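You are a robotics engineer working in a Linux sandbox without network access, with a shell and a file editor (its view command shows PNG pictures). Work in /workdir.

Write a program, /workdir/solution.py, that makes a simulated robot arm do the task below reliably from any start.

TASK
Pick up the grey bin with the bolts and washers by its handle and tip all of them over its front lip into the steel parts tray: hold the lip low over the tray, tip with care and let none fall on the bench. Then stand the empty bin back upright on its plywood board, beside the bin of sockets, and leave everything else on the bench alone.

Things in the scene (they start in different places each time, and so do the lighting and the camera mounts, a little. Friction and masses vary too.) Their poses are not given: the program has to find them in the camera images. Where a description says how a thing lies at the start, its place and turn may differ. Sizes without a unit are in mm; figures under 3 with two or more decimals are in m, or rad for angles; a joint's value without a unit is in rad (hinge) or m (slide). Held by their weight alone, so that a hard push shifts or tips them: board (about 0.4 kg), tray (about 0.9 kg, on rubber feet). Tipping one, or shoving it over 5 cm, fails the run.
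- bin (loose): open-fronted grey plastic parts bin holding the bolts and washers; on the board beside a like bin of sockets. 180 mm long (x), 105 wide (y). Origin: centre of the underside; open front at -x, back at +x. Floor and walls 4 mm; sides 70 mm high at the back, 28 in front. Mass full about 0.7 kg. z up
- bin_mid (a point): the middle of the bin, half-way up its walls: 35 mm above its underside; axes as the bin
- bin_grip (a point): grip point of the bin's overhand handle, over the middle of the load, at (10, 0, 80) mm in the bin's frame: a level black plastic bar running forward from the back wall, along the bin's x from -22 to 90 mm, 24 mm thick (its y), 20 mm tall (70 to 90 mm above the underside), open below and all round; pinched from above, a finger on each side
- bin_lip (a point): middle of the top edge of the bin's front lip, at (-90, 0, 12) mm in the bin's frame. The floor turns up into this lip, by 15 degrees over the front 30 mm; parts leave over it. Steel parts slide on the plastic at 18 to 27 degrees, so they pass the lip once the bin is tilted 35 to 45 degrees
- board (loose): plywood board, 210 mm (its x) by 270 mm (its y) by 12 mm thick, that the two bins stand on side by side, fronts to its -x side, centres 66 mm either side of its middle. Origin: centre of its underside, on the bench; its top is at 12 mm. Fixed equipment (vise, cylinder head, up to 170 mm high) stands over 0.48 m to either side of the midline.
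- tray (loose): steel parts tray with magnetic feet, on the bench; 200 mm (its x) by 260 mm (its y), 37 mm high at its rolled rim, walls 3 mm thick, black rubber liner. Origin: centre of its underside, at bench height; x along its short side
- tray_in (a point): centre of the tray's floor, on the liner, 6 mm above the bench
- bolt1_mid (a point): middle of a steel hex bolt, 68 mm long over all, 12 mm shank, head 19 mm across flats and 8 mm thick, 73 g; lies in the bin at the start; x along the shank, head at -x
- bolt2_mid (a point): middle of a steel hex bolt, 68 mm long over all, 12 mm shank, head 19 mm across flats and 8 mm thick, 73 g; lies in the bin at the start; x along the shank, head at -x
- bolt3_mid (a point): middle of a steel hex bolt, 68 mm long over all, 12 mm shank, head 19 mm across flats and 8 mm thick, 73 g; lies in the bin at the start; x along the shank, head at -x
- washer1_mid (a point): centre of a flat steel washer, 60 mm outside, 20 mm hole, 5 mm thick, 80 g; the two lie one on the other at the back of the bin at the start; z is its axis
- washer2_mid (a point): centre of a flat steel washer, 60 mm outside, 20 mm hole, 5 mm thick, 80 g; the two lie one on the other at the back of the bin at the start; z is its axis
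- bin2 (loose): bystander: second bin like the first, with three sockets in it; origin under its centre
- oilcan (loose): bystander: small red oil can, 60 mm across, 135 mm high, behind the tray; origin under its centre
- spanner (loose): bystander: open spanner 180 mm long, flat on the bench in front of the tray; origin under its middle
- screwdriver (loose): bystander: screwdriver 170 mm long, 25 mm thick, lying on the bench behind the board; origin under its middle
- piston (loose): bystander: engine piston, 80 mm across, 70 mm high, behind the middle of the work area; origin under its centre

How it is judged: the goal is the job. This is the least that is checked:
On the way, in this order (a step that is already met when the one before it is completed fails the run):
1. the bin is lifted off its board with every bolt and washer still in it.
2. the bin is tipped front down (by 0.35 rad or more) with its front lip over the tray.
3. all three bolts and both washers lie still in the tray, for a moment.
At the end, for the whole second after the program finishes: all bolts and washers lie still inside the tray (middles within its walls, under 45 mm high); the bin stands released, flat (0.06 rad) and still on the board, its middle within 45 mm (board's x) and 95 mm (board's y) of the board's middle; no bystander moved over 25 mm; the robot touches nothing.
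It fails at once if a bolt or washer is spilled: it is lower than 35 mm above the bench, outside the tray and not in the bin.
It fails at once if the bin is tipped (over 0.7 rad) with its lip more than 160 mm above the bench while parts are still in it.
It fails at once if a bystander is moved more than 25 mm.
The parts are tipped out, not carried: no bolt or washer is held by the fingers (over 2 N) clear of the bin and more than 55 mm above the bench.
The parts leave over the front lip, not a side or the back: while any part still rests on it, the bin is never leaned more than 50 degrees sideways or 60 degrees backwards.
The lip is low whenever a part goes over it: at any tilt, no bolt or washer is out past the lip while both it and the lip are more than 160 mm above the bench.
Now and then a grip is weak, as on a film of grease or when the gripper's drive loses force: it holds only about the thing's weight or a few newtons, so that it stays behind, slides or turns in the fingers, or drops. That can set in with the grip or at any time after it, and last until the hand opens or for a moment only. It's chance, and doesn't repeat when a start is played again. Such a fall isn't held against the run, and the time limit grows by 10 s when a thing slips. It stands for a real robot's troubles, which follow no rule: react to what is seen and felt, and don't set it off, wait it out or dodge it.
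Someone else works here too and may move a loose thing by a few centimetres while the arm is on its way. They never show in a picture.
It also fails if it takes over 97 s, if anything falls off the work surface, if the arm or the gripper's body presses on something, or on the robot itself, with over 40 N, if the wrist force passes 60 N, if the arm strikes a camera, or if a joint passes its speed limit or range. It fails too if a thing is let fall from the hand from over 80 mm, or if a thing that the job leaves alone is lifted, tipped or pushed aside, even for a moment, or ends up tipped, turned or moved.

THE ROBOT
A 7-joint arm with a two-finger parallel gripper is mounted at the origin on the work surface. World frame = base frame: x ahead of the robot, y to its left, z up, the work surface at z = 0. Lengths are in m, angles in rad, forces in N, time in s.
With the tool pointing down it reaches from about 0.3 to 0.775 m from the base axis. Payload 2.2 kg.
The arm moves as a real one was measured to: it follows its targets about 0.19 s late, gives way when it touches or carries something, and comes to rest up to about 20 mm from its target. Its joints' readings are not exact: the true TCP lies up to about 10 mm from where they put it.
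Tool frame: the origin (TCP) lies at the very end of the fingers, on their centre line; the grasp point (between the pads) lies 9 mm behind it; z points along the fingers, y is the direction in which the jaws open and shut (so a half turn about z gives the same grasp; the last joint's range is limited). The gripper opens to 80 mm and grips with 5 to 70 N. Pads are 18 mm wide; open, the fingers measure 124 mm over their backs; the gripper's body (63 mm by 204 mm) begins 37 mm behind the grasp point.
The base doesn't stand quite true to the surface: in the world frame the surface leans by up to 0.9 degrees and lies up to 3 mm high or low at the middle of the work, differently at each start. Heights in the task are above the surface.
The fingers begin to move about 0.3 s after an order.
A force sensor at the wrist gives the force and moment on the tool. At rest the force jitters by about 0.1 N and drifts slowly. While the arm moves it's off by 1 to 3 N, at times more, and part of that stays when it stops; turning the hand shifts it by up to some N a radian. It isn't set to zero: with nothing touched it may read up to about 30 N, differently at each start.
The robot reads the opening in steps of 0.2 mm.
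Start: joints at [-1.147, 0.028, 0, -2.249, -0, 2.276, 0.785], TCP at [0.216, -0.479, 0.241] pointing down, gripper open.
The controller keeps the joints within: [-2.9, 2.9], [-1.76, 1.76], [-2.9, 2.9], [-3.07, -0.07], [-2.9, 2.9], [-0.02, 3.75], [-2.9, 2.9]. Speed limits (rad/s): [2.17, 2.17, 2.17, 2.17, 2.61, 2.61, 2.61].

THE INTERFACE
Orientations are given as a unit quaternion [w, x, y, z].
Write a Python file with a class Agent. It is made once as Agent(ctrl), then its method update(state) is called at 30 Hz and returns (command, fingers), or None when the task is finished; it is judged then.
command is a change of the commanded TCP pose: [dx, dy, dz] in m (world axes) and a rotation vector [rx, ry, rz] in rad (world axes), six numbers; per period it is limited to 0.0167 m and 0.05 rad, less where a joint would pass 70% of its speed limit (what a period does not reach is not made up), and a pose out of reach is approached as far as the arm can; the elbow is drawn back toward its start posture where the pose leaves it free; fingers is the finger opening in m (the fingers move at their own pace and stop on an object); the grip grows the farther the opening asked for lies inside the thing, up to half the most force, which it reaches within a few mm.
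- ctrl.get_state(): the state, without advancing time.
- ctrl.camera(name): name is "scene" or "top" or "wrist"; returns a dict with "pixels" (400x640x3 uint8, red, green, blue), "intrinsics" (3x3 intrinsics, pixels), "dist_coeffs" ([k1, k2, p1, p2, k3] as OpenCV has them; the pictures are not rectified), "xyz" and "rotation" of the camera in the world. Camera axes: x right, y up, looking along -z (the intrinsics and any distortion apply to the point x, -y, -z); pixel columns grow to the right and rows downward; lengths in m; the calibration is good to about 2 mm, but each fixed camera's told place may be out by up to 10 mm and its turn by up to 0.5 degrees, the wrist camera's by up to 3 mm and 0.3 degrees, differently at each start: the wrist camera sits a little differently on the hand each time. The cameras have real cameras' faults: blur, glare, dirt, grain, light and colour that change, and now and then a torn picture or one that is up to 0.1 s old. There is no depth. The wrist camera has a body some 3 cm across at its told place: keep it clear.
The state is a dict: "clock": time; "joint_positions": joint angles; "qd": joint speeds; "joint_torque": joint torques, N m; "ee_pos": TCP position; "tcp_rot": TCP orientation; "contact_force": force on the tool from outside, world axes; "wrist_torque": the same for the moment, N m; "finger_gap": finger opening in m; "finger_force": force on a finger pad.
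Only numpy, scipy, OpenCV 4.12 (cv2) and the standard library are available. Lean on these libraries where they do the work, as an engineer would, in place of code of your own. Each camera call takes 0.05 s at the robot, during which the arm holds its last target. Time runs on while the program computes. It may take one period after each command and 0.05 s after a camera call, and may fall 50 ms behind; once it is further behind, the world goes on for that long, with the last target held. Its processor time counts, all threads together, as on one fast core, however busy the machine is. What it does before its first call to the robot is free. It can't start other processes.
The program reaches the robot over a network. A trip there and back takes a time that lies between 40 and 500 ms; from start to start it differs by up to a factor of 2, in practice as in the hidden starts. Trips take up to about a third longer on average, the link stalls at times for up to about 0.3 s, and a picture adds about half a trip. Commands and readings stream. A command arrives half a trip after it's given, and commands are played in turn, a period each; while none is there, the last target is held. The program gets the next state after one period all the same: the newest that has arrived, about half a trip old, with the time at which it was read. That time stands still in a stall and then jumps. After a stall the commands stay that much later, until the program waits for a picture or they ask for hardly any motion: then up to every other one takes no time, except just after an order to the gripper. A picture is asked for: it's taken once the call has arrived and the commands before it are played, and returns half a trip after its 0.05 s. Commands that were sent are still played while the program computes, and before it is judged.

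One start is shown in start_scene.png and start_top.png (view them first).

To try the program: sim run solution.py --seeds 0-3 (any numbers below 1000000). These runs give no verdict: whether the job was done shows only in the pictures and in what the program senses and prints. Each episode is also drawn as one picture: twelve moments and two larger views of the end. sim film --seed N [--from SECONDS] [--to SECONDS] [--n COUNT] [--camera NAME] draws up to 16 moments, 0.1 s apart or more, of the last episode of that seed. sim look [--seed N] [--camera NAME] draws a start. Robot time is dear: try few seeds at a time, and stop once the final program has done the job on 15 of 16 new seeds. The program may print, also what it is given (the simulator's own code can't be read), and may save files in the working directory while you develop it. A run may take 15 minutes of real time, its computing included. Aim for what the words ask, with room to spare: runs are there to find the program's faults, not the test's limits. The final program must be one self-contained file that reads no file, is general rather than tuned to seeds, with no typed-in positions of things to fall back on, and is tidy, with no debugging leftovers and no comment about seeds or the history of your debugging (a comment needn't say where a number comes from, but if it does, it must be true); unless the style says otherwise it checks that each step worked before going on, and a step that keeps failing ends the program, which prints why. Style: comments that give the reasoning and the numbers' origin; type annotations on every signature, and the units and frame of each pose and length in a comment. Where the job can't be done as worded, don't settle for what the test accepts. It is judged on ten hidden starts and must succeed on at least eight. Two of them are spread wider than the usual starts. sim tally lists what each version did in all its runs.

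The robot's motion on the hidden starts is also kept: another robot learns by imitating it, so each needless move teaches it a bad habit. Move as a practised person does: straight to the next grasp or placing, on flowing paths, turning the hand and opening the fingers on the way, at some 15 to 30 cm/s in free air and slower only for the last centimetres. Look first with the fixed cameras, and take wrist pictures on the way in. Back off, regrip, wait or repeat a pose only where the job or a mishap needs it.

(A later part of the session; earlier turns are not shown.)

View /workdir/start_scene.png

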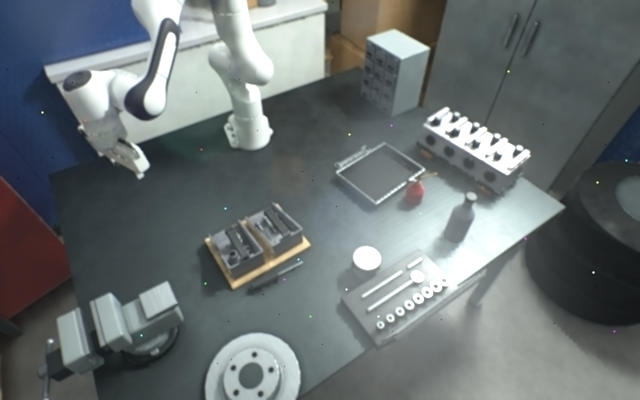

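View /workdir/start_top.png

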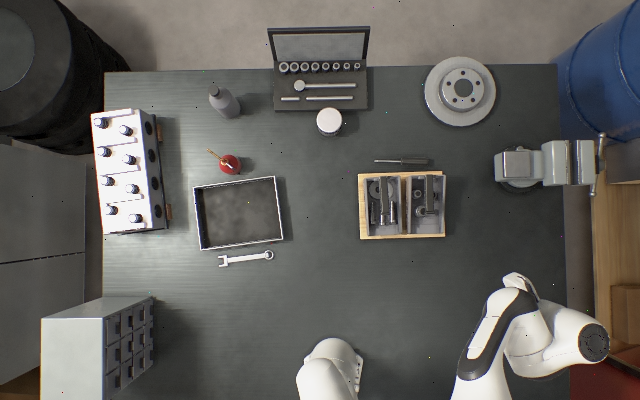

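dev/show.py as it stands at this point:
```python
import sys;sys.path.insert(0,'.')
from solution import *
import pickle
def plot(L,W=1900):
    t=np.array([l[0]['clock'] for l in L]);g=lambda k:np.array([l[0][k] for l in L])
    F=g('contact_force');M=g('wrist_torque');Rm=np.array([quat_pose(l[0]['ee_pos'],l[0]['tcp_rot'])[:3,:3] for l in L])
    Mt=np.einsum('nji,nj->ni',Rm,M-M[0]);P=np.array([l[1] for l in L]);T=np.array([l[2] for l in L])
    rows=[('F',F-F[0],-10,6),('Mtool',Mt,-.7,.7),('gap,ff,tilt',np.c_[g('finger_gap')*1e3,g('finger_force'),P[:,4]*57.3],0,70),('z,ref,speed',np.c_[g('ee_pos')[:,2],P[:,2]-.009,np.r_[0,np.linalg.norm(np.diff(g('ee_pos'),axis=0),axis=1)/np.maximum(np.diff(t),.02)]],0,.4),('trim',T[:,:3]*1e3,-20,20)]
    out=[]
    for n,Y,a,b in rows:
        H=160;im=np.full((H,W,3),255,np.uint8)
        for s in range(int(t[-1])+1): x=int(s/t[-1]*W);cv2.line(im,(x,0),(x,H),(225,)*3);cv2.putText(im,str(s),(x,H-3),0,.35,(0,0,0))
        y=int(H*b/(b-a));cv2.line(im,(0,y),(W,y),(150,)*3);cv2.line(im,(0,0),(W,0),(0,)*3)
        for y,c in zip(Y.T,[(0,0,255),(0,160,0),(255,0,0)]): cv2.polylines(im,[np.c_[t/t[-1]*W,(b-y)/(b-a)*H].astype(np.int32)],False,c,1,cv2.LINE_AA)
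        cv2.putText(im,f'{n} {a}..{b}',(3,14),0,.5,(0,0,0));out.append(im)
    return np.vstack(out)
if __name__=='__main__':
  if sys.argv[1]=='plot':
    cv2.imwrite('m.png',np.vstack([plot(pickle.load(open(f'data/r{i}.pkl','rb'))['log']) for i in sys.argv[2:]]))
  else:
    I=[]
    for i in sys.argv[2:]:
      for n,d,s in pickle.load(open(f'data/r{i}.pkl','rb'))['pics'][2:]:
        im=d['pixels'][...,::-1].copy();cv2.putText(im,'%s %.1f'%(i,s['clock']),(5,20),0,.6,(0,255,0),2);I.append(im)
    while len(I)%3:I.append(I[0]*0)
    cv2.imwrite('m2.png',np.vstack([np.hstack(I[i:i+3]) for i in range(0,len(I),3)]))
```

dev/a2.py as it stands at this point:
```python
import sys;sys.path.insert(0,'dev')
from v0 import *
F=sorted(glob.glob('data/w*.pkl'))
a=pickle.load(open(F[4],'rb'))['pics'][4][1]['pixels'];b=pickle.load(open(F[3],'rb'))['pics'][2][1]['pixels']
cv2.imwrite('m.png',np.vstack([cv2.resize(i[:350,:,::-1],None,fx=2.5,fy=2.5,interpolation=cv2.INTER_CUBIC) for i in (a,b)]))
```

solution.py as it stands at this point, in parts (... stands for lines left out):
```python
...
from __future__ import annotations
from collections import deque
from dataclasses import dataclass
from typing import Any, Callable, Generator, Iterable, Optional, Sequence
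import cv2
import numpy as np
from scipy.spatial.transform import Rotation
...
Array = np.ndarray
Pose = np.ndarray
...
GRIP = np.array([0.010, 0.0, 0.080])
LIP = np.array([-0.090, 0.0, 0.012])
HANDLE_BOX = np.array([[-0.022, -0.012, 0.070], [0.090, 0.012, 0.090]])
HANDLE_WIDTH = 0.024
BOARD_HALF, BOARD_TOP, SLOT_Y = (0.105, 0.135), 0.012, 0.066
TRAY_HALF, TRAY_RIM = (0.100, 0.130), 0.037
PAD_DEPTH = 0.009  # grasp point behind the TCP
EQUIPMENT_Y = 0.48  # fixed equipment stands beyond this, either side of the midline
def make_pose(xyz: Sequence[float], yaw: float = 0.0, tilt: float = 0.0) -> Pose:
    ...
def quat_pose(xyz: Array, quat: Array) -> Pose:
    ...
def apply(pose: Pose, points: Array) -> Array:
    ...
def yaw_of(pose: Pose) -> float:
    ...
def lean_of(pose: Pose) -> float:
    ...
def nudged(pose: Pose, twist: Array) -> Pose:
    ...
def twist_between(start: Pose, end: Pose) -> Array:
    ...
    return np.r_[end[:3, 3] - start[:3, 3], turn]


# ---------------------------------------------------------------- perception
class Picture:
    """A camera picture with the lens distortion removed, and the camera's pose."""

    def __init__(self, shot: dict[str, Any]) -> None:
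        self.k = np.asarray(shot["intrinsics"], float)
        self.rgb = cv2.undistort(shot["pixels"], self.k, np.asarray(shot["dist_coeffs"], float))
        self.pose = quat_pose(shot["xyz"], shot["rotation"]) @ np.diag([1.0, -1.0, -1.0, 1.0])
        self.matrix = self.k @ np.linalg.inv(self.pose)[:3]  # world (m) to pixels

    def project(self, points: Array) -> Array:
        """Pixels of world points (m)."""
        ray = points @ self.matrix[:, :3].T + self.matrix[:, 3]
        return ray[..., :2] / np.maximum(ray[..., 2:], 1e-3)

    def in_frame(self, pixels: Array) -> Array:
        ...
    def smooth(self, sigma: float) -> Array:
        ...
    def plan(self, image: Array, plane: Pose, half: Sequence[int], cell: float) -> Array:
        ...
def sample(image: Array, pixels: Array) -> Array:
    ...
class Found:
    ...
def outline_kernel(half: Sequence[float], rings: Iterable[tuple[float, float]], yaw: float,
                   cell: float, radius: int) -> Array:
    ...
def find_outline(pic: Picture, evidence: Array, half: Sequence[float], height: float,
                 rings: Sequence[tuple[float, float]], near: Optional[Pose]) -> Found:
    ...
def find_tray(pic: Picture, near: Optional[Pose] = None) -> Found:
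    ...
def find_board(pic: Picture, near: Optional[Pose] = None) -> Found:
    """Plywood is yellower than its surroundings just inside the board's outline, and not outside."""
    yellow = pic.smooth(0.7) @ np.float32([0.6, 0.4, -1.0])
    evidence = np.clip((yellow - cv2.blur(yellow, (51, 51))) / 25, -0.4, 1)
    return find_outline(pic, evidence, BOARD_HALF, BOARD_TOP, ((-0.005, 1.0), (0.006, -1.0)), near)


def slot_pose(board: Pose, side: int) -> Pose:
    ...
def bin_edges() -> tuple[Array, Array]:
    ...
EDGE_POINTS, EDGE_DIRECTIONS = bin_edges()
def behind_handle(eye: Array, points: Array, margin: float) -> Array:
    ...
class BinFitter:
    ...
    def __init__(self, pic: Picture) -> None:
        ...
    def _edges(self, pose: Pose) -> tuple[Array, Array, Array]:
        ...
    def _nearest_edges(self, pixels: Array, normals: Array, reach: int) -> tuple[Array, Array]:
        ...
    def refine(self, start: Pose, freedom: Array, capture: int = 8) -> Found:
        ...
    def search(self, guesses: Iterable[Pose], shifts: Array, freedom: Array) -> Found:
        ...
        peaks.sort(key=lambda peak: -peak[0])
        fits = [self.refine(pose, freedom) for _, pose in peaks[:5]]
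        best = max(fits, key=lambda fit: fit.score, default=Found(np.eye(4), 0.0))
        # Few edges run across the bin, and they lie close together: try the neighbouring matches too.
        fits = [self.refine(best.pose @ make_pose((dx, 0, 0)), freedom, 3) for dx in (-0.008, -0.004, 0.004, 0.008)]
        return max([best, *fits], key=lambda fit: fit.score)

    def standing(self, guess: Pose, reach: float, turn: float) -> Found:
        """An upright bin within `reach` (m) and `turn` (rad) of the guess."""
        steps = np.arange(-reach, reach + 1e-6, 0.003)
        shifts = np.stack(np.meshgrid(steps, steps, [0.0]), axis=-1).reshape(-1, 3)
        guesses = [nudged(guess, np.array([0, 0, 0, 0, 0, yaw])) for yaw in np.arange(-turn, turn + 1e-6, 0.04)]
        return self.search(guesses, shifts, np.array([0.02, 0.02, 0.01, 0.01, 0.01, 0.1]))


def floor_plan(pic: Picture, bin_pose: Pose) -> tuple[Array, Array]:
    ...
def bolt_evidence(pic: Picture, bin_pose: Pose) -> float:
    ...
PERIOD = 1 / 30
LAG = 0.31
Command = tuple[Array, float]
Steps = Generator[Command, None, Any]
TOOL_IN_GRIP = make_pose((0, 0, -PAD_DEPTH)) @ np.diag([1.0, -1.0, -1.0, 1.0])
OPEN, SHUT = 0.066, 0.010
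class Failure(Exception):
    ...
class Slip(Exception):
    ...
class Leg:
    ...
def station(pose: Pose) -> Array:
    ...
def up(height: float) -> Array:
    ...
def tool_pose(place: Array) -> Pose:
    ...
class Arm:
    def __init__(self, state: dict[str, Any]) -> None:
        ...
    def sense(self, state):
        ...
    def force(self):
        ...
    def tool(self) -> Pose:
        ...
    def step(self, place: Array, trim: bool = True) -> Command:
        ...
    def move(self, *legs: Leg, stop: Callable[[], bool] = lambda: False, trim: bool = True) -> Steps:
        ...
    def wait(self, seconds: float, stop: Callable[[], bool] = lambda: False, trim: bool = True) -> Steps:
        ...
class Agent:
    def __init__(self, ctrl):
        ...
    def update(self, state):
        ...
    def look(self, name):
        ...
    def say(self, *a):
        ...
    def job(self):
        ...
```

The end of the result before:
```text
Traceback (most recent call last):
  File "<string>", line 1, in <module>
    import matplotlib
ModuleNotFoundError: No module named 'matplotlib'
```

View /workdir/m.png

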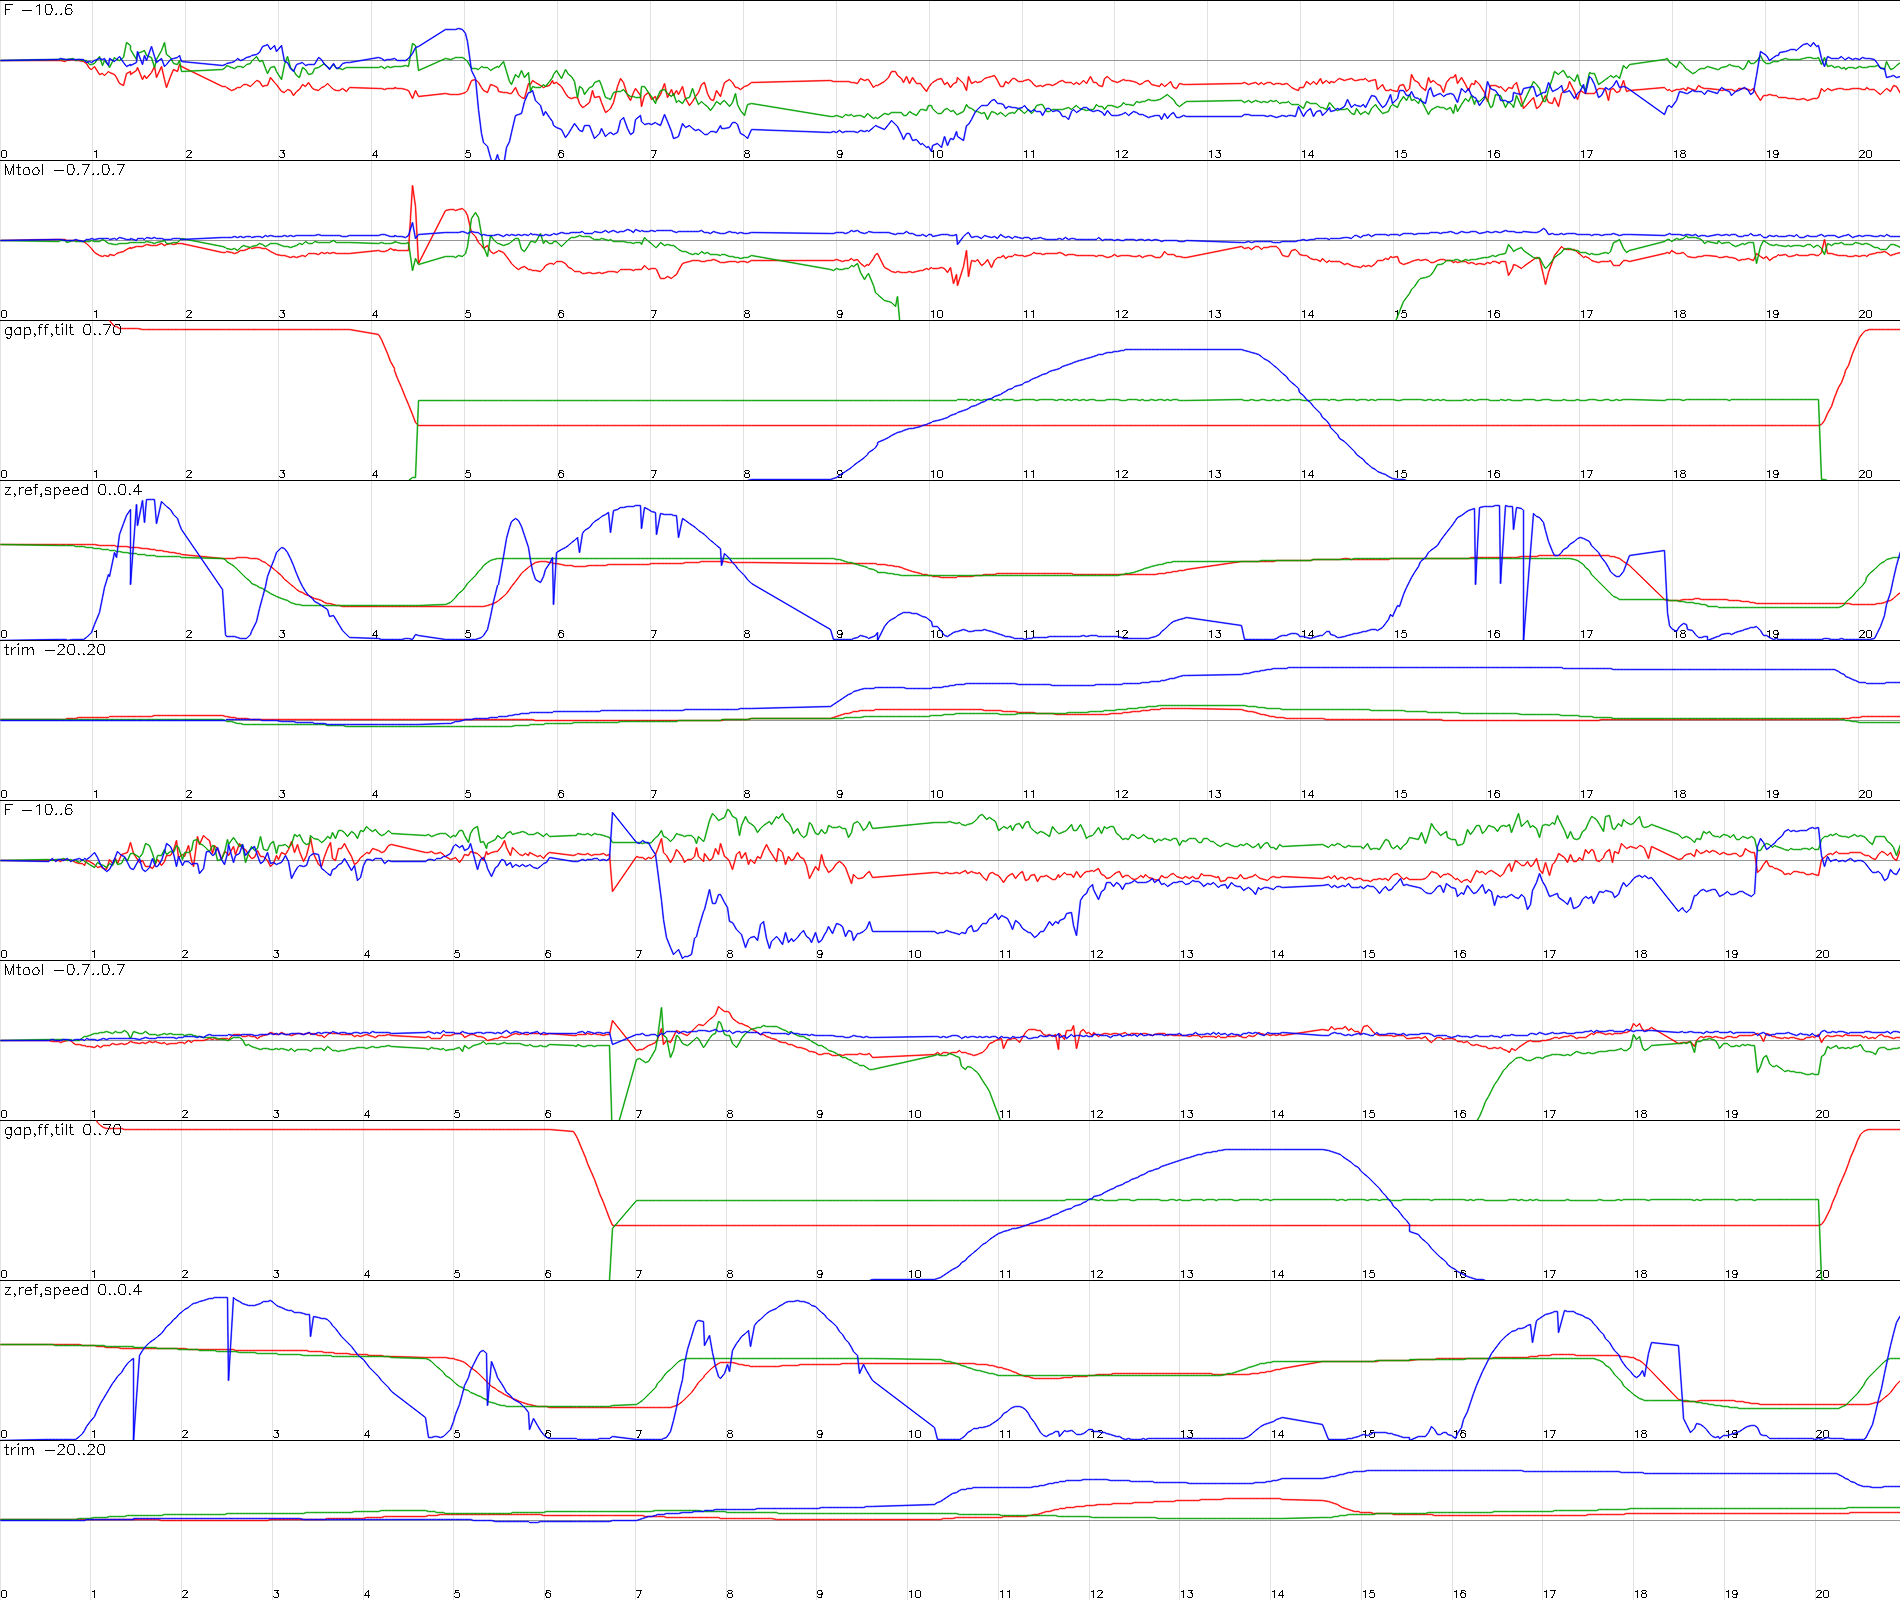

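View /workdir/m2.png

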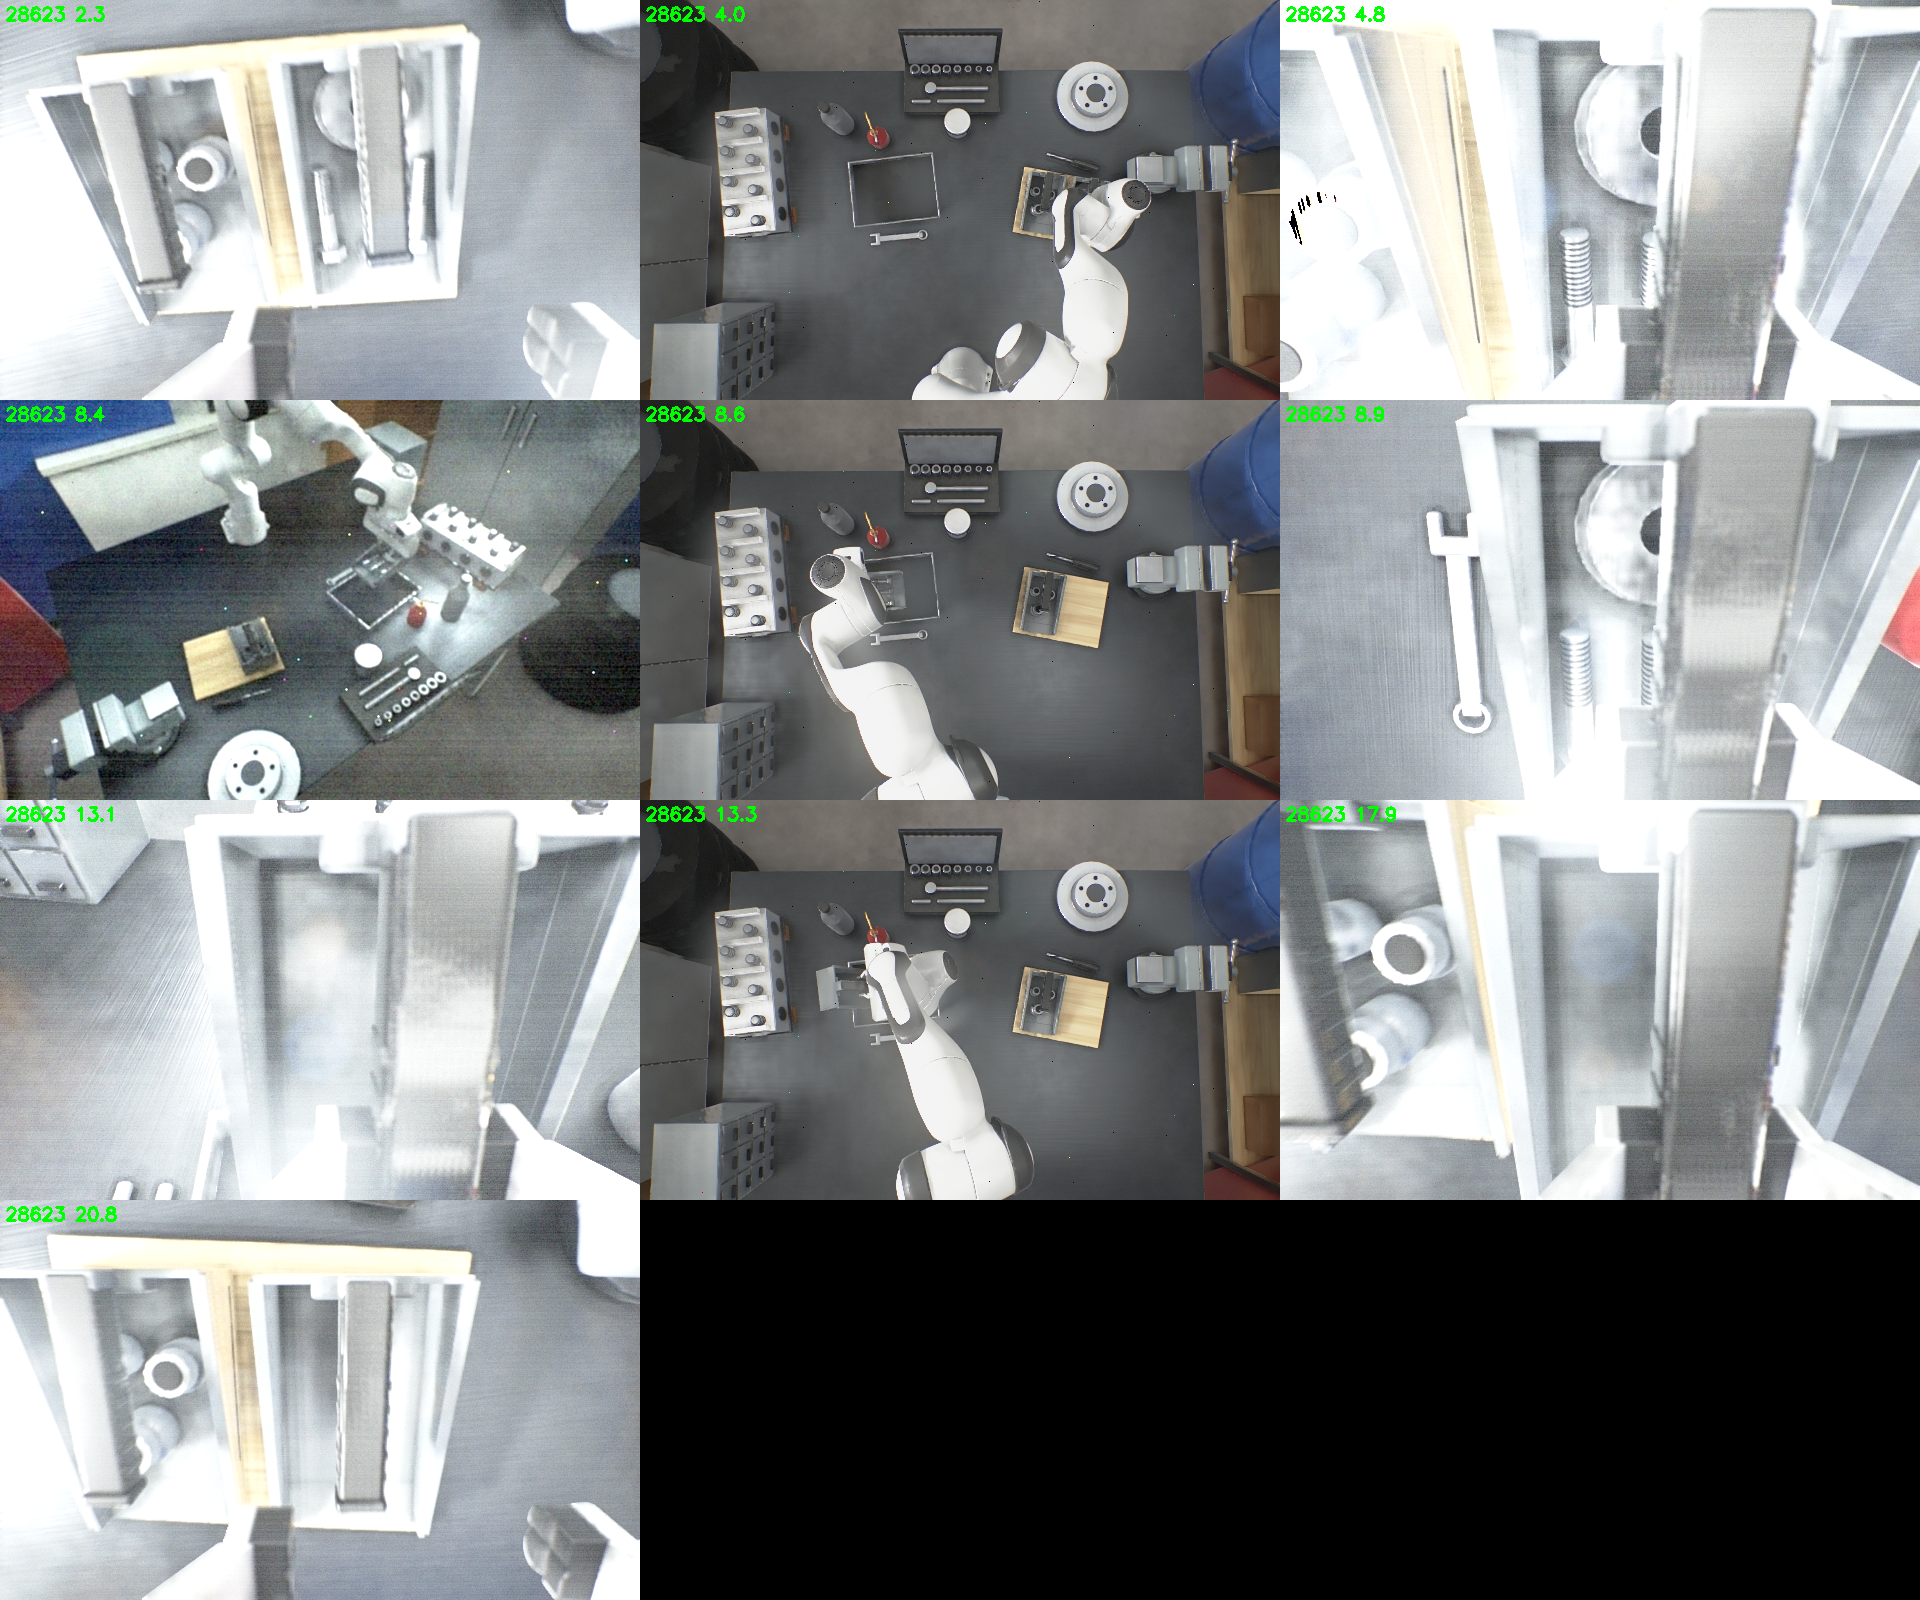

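```bash
cd /workdir; cat > dev/ends.py <<'E'
import sys,cv2,numpy as np
I=[]
for s in sys.argv[2:]:
    im=cv2.imread(f'pics/film_{sys.argv[1]}_{s}.png')[675:];im=np.hstack([cv2.resize(im[:,:600],(400,300),interpolation=cv2.INTER_AREA),im[60:360,650:1150]]);cv2.putText(im,s,(5,40),0,1,(0,255,0),2);I.append(im)
while len(I)%2:I.append(I[0]*0)
cv2.imwrite('m.png',np.vstack([np.hstack(I[i:i+2]) for i in range(0,len(I),2)]))
E
python3 dev/ends.py 32 1 2 3
cat > dev/t4.py <<'E'
import sys;sys.path.insert(0,'.')
from solution import *
import pickle,glob,time
np.set_printoptions(precision=1,suppress=True,linewidth=170)
HELD=np.linalg.inv(make_pose(GRIP)@TOOL_IN_GRIP)
I=[]
for i in ['28623','40939','90240','86305']:
    P=pickle.load(open(f'data/r{i}.pkl','rb'))['pics']
    cam=np.linalg.inv(quat_pose(P[4][2]['ee_pos'],P[4][2]['tcp_rot']))@Picture(P[4][1]).pose
    for j in (4,7,8,10):
        t0=time.process_time();p=Picture(P[j][1]);p.pose=np.linalg.inv(HELD)@cam;p.matrix=p.k@np.linalg.inv(p.pose)[:3];F=BinFitter(p)
        sh=np.stack(np.meshgrid(np.arange(-.03,.031,.004),np.arange(-.004,.0041,.002),np.arange(-.016,.009,.002)),-1).reshape(-1,3)
        f=F.search([make_pose(GRIP,0,a)@make_pose(-GRIP) for a in np.arange(-.4,.41,.05)],sh,np.array([.01,.004,.01,.01,.1,.01]))
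        print(i,j,'%.2f'%f.score,(station(f.pose)-np.r_[GRIP,0,0])*1e3,'%.2f %.2f'%(bolt_evidence(p,f.pose),time.process_time()-t0))
        im=np.ascontiguousarray(p.rgb[...,::-1])
        for u in p.project(apply(f.pose,EDGE_POINTS)): cv2.circle(im,tuple(np.round(np.clip(u,-999,999)*8).astype(int)),12,(0,0,255),-1,cv2.LINE_AA,3)
        I.append(cv2.resize(im,None,fx=.75,fy=.75))
    t=find_tray(Picture(P[0][1]));b=find_board(Picture(P[0][1]));t2=find_tray(Picture(P[1][1]),t.pose)
    for j,ref,fn in ((3,t,find_tray),(5,t2,find_tray),(6,t,find_tray),(9,b,find_board)):
        x=fn(Picture(P[j][1]),ref.pose);print('   ',P[j][0],'%.2f %.2f'%(ref.score,x.score),twist_between(ref.pose,x.pose)*1e3)
    for j in (2,11):
        p=Picture(P[j][1]);g=quat_pose(P[4][2]['ee_pos'],P[4][2]['tcp_rot'])@HELD;f=BinFitter(p).standing(g,.051,.24);print('   hover %.2f'%f.score,twist_between(g,f.pose)*1e3,bolt_evidence(p,f.pose))
cv2.imwrite('m2.png',np.vstack([np.hstack(I[i:i+4]) for i in range(0,16,4)]))
E
python3 dev/t4.py
```

View /workdir/m.png

View /workdir/m2.png

```text
28623 4 0.25 [ 0.1 -0.7  3.3  7.7  0.2] 0.80 0.17
28623 7 0.30 [-0.4 -0.2  0.4 -1.4 20.6] 0.19 0.07
28623 8 0.31 [ -0.9  -0.7   2.9   0.3 -57.6] 0.02 0.06
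28623 10 0.28 [ -0.7  -0.2  -0.1   3.7 -51.5] 0.03 0.07
    top 0.89 0.89 [ 0.  0.  0.  0.  0. -0.]
    scene 0.59 0.48 [  4.  -8.   0.   0.   0. -40.]
    top 0.89 0.53 [ 0. -2.  0.  0.  0. -0.]
    top 0.65 1.17 [ 0.  0.  0.  0.  0. 10.]
   hover 0.36 [-0.3 -0.4  2.1 -3.7  2.3 -2.3] 0.3751954138278961
   hover 0.39 [-5.3  1.1  2.5  0.6  4.2  9.4] 0.07946362346410751
40939 4 0.40 [-8.   3.   4.1  3.6 17.2] 0.47 0.07
40939 7 0.29 [ 6.5 -2.  -6.6 -0.7 12. ] 0.42 0.07
40939 8 0.34 [  -3.2    2.5    5.4   -0.8 -125.9] 0.03 0.07
40939 10 0.45 [  -3.5    2.3    5.3    0.7 -117.1] 0.01 0.07
    top 0.96 0.95 [  0.   0.   0.   0.   0. -10.]
    scene 0.79 0.63 [  0.   0.   0.   0.   0. -10.]
    top 0.96 0.44 [  0.   0.   0.   0.   0. -10.]
    top 0.62 1.09 [  0.  -2.   0.   0.   0. -10.]
   hover 0.51 [-1.3  2.2  4.4 15.7 -9.6  4.1] 0.810455322265625
   hover 0.54 [-12.3   1.3   4.1   6.6  -9.  -13.2] 0.06274522840976715
90240 4 0.36 [-0.8  0.2  3.9 -5.3 27.6] 0.56 0.07
90240 7 0.23 [ 0.9  0.6  4.   1.8 19.1] 0.34 0.07
90240 8 0.35 [ -0.5   0.2   3.5  -4.1 -70.6] 0.03 0.07
90240 10 0.44 [ -0.5   0.2   3.5  -2.4 -70.3] 0.03 0.06
    top 0.79 0.77 [ 0.  0.  0.  0.  0. 10.]
    scene 0.61 0.49 [ 0. -4.  0.  0.  0. 10.]
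    top 0.79 0.47 [  0.  -4.   0.   0.   0. -10.]
    top 0.71 0.95 [ 0. -2.  0.  0.  0. 10.]
   hover 0.52 [  2.1  -1.    2.   -6.6 -15.9  -6.1] 0.4809320569038391
   hover 0.50 [ -5.5   0.6   2.4  -5.3 -17.2  -2.6] 0.0017377926269546151
86305 4 0.24 [-2.6  0.2  3.1 -4.3 -7.3] 0.97 0.07
86305 7 0.42 [ -3.3   1.2   4.5 -10.4  37.8] 0.90 0.07
86305 8 0.42 [ -3.1   0.2   5.    1.5 -79.4] 0.01 0.08
86305 10 0.35 [ -3.2   0.4   5.    1.9 -80. ] 0.02 0.07
    top 0.90 0.85 [ 0.  0.  0.  0.  0. -0.]
    scene 0.82 0.63 [ 0.  0.  0.  0.  0. -0.]
    top 0.90 0.44 [  2.   0.   0.   0.   0. -10.]
    top 0.68 0.88 [ 0.  2.  0.  0.  0. -0.]
   hover 0.46 [-0.6  1.2  3.5  7.9 -8.6 -8. ] 1.028182029724121
   hover 0.47 [ -7.7   2.7   2.4   3.1 -24.  -29.1] 0.02436278760433197
```

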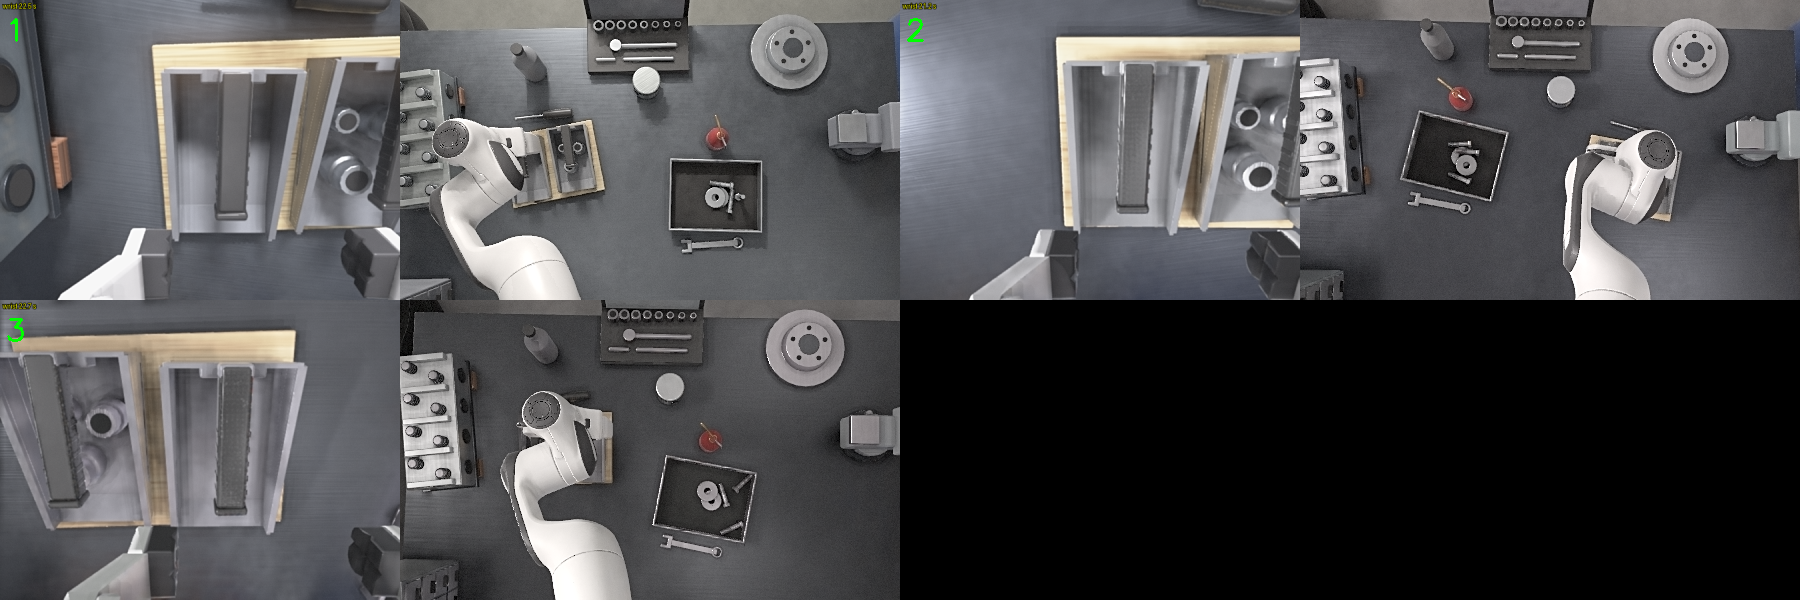

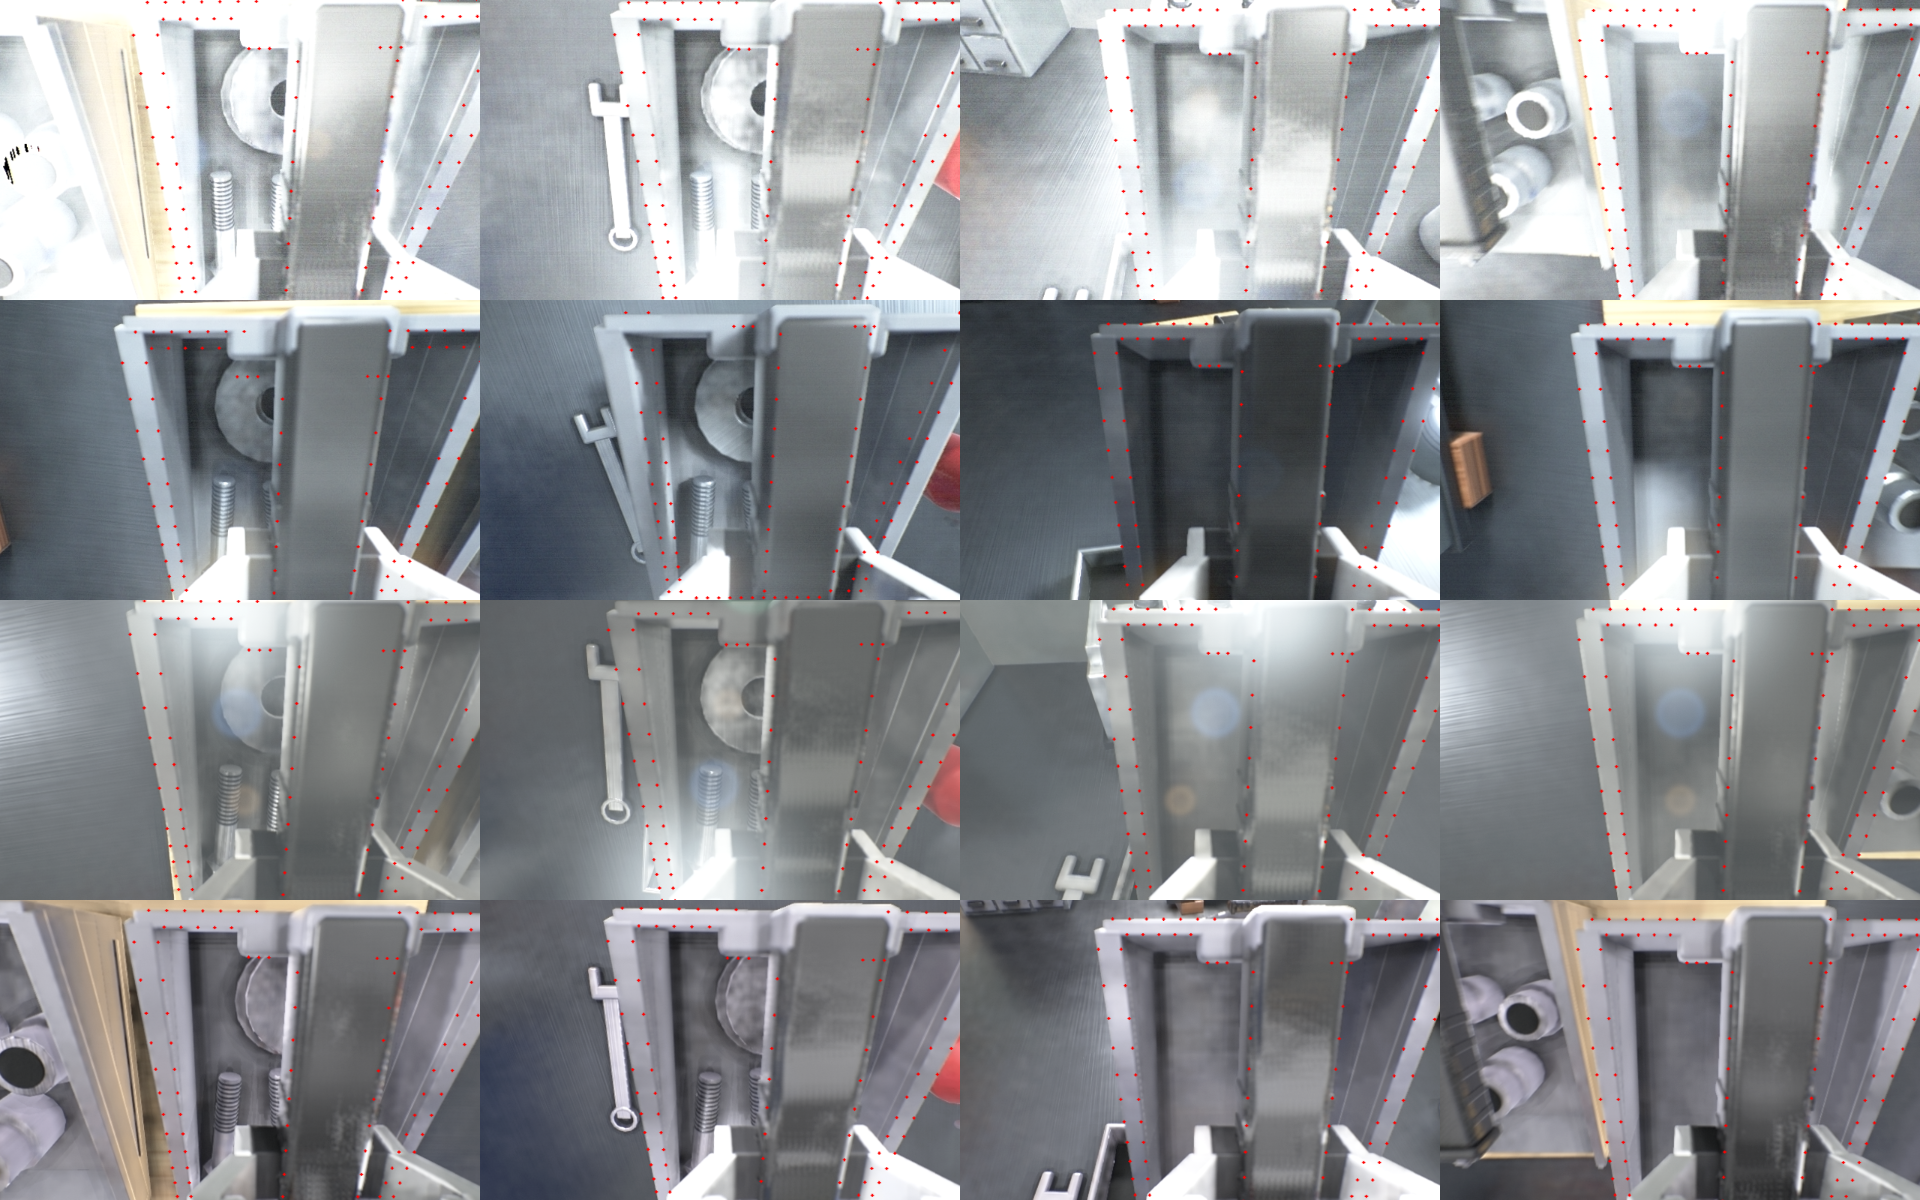

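```bash
cd /workdir; python3 - <<'E'
s=open('dev/vision.py').read()
s=s.replace('''    def __init__(self, shot: dict[str, Any]) -> None:
        self.k = np.asarray(shot["intrinsics"], float)
        self.rgb = cv2.undistort(shot["pixels"], self.k, np.asarray(shot["dist_coeffs"], float))
        self.pose = quat_pose(shot["xyz"], shot["rotation"]) @ np.diag([1.0, -1.0, -1.0, 1.0])
        self.matrix = self.k @ np.linalg.inv(self.pose)[:3]  # world (m) to pixels
''','''    def __init__(self, rgb: Array, k: Array, pose: Pose) -> None:
        self.rgb, self.k, self.pose = rgb, k, pose  # pose with OpenCV's axes: y down, looking along z
        self.matrix = k @ np.linalg.inv(pose)[:3]  # world (m) to pixels

    @staticmethod
    def of(shot: dict[str, Any]) -> Picture:
        k = np.asarray(shot["intrinsics"], float)
        return Picture(cv2.undistort(shot["pixels"], k, np.asarray(shot["dist_coeffs"], float)), k,
                       quat_pose(shot["xyz"], shot["rotation"]) @ np.diag([1.0, -1.0, -1.0, 1.0]))

    def halved(self) -> Picture:
        return Picture(cv2.pyrDown(self.rgb), np.diag([0.5, 0.5, 1.0]) @ self.k, self.pose)
''')
s=s.replace('''    evidence = np.clip((yellow - cv2.blur(yellow, (51, 51))) / 25, -0.4, 1)
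''','''    window = int(0.16 * pic.k[0, 0] / pic.pose[2, 3])  # pixels that span 0.16 m of bench
    evidence = np.clip((yellow - cv2.blur(yellow, (window, window))) / 25, -0.4, 1)
''')
s=s.replace('''    def standing(self''','''    def between_fingers(self, nominal: Pose, slack: float) -> Found:
        """The bin at its handle: slid, turned about the pinch axis, and up to `slack` (m) off sideways."""
        grid = np.meshgrid(np.arange(-0.030, 0.031, 0.003), np.arange(-slack, slack + 1e-6, 0.002), np.arange(-0.015, 0.010, 0.003))
        shifts = np.stack(grid, axis=-1).reshape(-1, 3) @ nominal[:3, :3].T
        guesses = [nominal @ make_pose(GRIP, 0.0, tilt) @ make_pose(-GRIP) for tilt in self.tilts]
        return self.search(guesses, shifts, np.array([0.01, 0.01, 0.01, 0.05, 0.05, 0.05]))

    def standing(self''')
s+='''

def clutter(pic: Picture, bin_pose: Pose) -> float:
    """Contrast of small bright or dark details on the bin's floor; the step edges of shadows add none."""
    plan, seen = floor_plan(pic, bin_pose)
    plan, disc = cv2.GaussianBlur(plan, (0, 0), 1.0), np.ones((9, 9), np.uint8)
    detail = cv2.morphologyEx(plan, cv2.MORPH_CLOSE, disc) - cv2.morphologyEx(plan, cv2.MORPH_OPEN, disc)
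    return float(np.quantile(detail * seen, 0.99) / np.median(plan))
'''
open('dev/vision.py','w').write(s)
E
cat > dev/t4.py <<'E'
import sys;sys.path.insert(0,'dev')
from vision import *
import pickle,glob,time
np.set_printoptions(precision=1,suppress=True,linewidth=170)
TOOL_IN_GRIP = make_pose((0, 0, -PAD_DEPTH)) @ np.diag([1.0, -1.0, -1.0, 1.0])
HELD=np.linalg.inv(make_pose(GRIP)@TOOL_IN_GRIP)
BinFitter.tilts=np.arange(-.5,.51,.05)
for i in ['28623','40939','90240','86305']:
    P=pickle.load(open(f'data/r{i}.pkl','rb'))['pics']
    cam=np.linalg.inv(quat_pose(P[4][2]['ee_pos'],P[4][2]['tcp_rot']))@Picture.of(P[4][1]).pose
    for j in (4,7,8,10):
        t0=time.process_time();p=Picture.of(P[j][1]);nom=p.pose@np.linalg.inv(cam)@HELD
        f=BinFitter(p.halved()).between_fingers(nom,.002);r=np.linalg.inv(nom)@f.pose
        print(i,j,'%.2f'%f.score,(apply(r,GRIP)-GRIP)*1e3,twist_between(np.eye(4),r)[3:]*1e3,'%.2f %.2f %.2f'%(bolt_evidence(p,f.pose),clutter(p,f.pose),time.process_time()-t0))
    b=find_board(Picture.of(P[0][1]))
    for j in (2,11):
        p=Picture.of(P[j][1]);g=quat_pose(P[4][2]['ee_pos'],P[4][2]['tcp_rot'])@HELD;f=BinFitter(p).standing(g,.051,.24);bw=find_board(p,b.pose)
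        print('   hover %.2f'%f.score,'clutter %.2f'%clutter(p,f.pose),'board %.2f'%bw.score,twist_between(np.eye(4),np.linalg.inv(bw.pose)@f.pose)*1e3)
for f in sorted(glob.glob('data/w*.pkl')):
    d=pickle.load(open(f,'rb'));b=find_board(Picture.of(d['pics'][0][1]));p=Picture.of(d['pics'][2][1]);f=BinFitter(p).standing(slot_pose(b.pose,d['side']),.051,.24);bw=find_board(p,b.pose)
    print('   hover %.2f'%f.score,'clutter %.2f'%clutter(p,f.pose),'board %.2f'%bw.score,twist_between(np.eye(4),np.linalg.inv(bw.pose)@f.pose)*1e3)
print(cam.round(5).tolist())
E
OMP_NUM_THREADS=1 python3 dev/t4.py
```

```text
28623 4 0.30 [ 1.8  3.5 10.4] [  9.1 -21.9   3.5] 0.73 0.34 0.06
28623 7 0.39 [-0.6  0.6  2.7] [-30.7 -24.3 -11.5] 0.15 0.19 0.06
28623 8 0.36 [-1.  -0.7  2.7] [-4.3 51.  -0.1] 0.01 0.03 0.06
28623 10 0.38 [-0.9 -0.6  2.7] [-4.4 57.9  0.6] 0.04 0.06 0.06
   hover 0.36 clutter 0.23 board 0.37 [  1.6 -57.8  15.3  -4.8  14.6  30.8]
   hover 0.39 clutter 0.05 board 0.37 [ -1.  -57.   15.6  -1.1  17.1  52.4]
40939 4 0.53 [-3.7  3.3  4.9] [-12.6 -13.1   1.7] 0.60 0.34 0.06
40939 7 0.46 [-3.7  3.5  5. ] [-15.6 -11.4   1.7] 0.72 0.40 0.06
40939 8 0.40 [-3.4  2.6  5.3] [ -9.3 125.7   0.3] 0.03 0.41 0.06
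40939 10 0.53 [-3.5  2.3  5.3] [ -8.4 120.4   1.6] 0.00 0.10 0.06
   hover 0.51 clutter 0.62 board 0.80 [ 1.  63.  14.5  1.7 -4.1 -2.7]
   hover 0.54 clutter 0.05 board 0.64 [ -9.4  64.   14.2  -7.1  -1.9 -29.9]
90240 4 0.38 [8.7 1.3 6. ] [-25.2 -19.5  -5.1] 0.46 0.16 0.06
90240 7 0.32 [-0.6  1.   3.7] [-21.6 -22.1  -4.9] 0.34 0.14 0.06
90240 8 0.38 [-0.6  0.1  3.3] [-9.6 67.  -3.3] 0.03 0.19 0.06
90240 10 0.49 [-0.5  0.2  3.4] [-7.6 69.9 -2. ] 0.03 0.08 0.06
   hover 0.52 clutter 0.28 board 1.01 [ 1.3 64.1 10.5 -8.  -7.7 -6. ]
   hover 0.50 clutter 0.03 board 0.75 [ -5.3  64.5  10.9  -6.6  -8.8 -22.4]
86305 4 0.32 [-3.6  1.   4.5] [ -3.4 -32.3  -7.4] 1.02 0.37 0.06
86305 7 0.47 [-3.3  1.6  4.2] [-13.8 -38.  -13. ] 0.91 0.37 0.06
86305 8 0.45 [-3.1  0.2  5.1] [-4.6 80.8  1.1] 0.01 0.19 0.06
86305 10 0.34 [-3.5  0.9  4.6] [-18.1  67.7   0.8] 0.03 0.20 0.06
   hover 0.46 clutter 0.39 board 0.72 [ -4.2 -62.9  14.4  -7.2  -2.5   0.7]
   hover 0.47 clutter 0.06 board 0.59 [-12.7 -65.1  13.3 -12.5 -17.4 -40.6]
   hover 0.59 clutter 0.61 board 0.70 [  0.2 -61.9  12.8  -3.1 -10.4  -0.5]
   hover 0.50 clutter 0.88 board 0.37 [  2.7 -83.   14.8 -12.3  -7.7  12.2]
   hover 0.49 clutter 0.54 board 0.35 [  2.8  57.3  17.   10.3  -1.2 -32.5]
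   hover 0.54 clutter 0.59 board 0.68 [ 1.4 63.9 13.1 -2.4 -3.9 -5. ]
   hover 0.50 clutter 0.95 board 0.69 [ -3.  -62.3  11.4  -5.9  -4.3 -33.4]
   hover 0.53 clutter 0.85 board 0.55 [ -4.   60.5   9.5  -7.9 -13.6  34.7]
   hover 0.60 clutter 0.47 board 0.75 [  2.9 -68.3  15.3 -14.9   1.   17.9]
   hover 0.48 clutter 0.41 board 0.48 [ -0.1 -65.7  14.6  -7.8 -13.  -64.1]
[[0.00317, -0.94994, -0.31241, 0.06732], [0.99999, 0.00311, 0.00066, -0.02447], [0.00034, -0.31241, 0.94995, -0.09109], [0.0, 0.0, 0.0, 1.0]]
```

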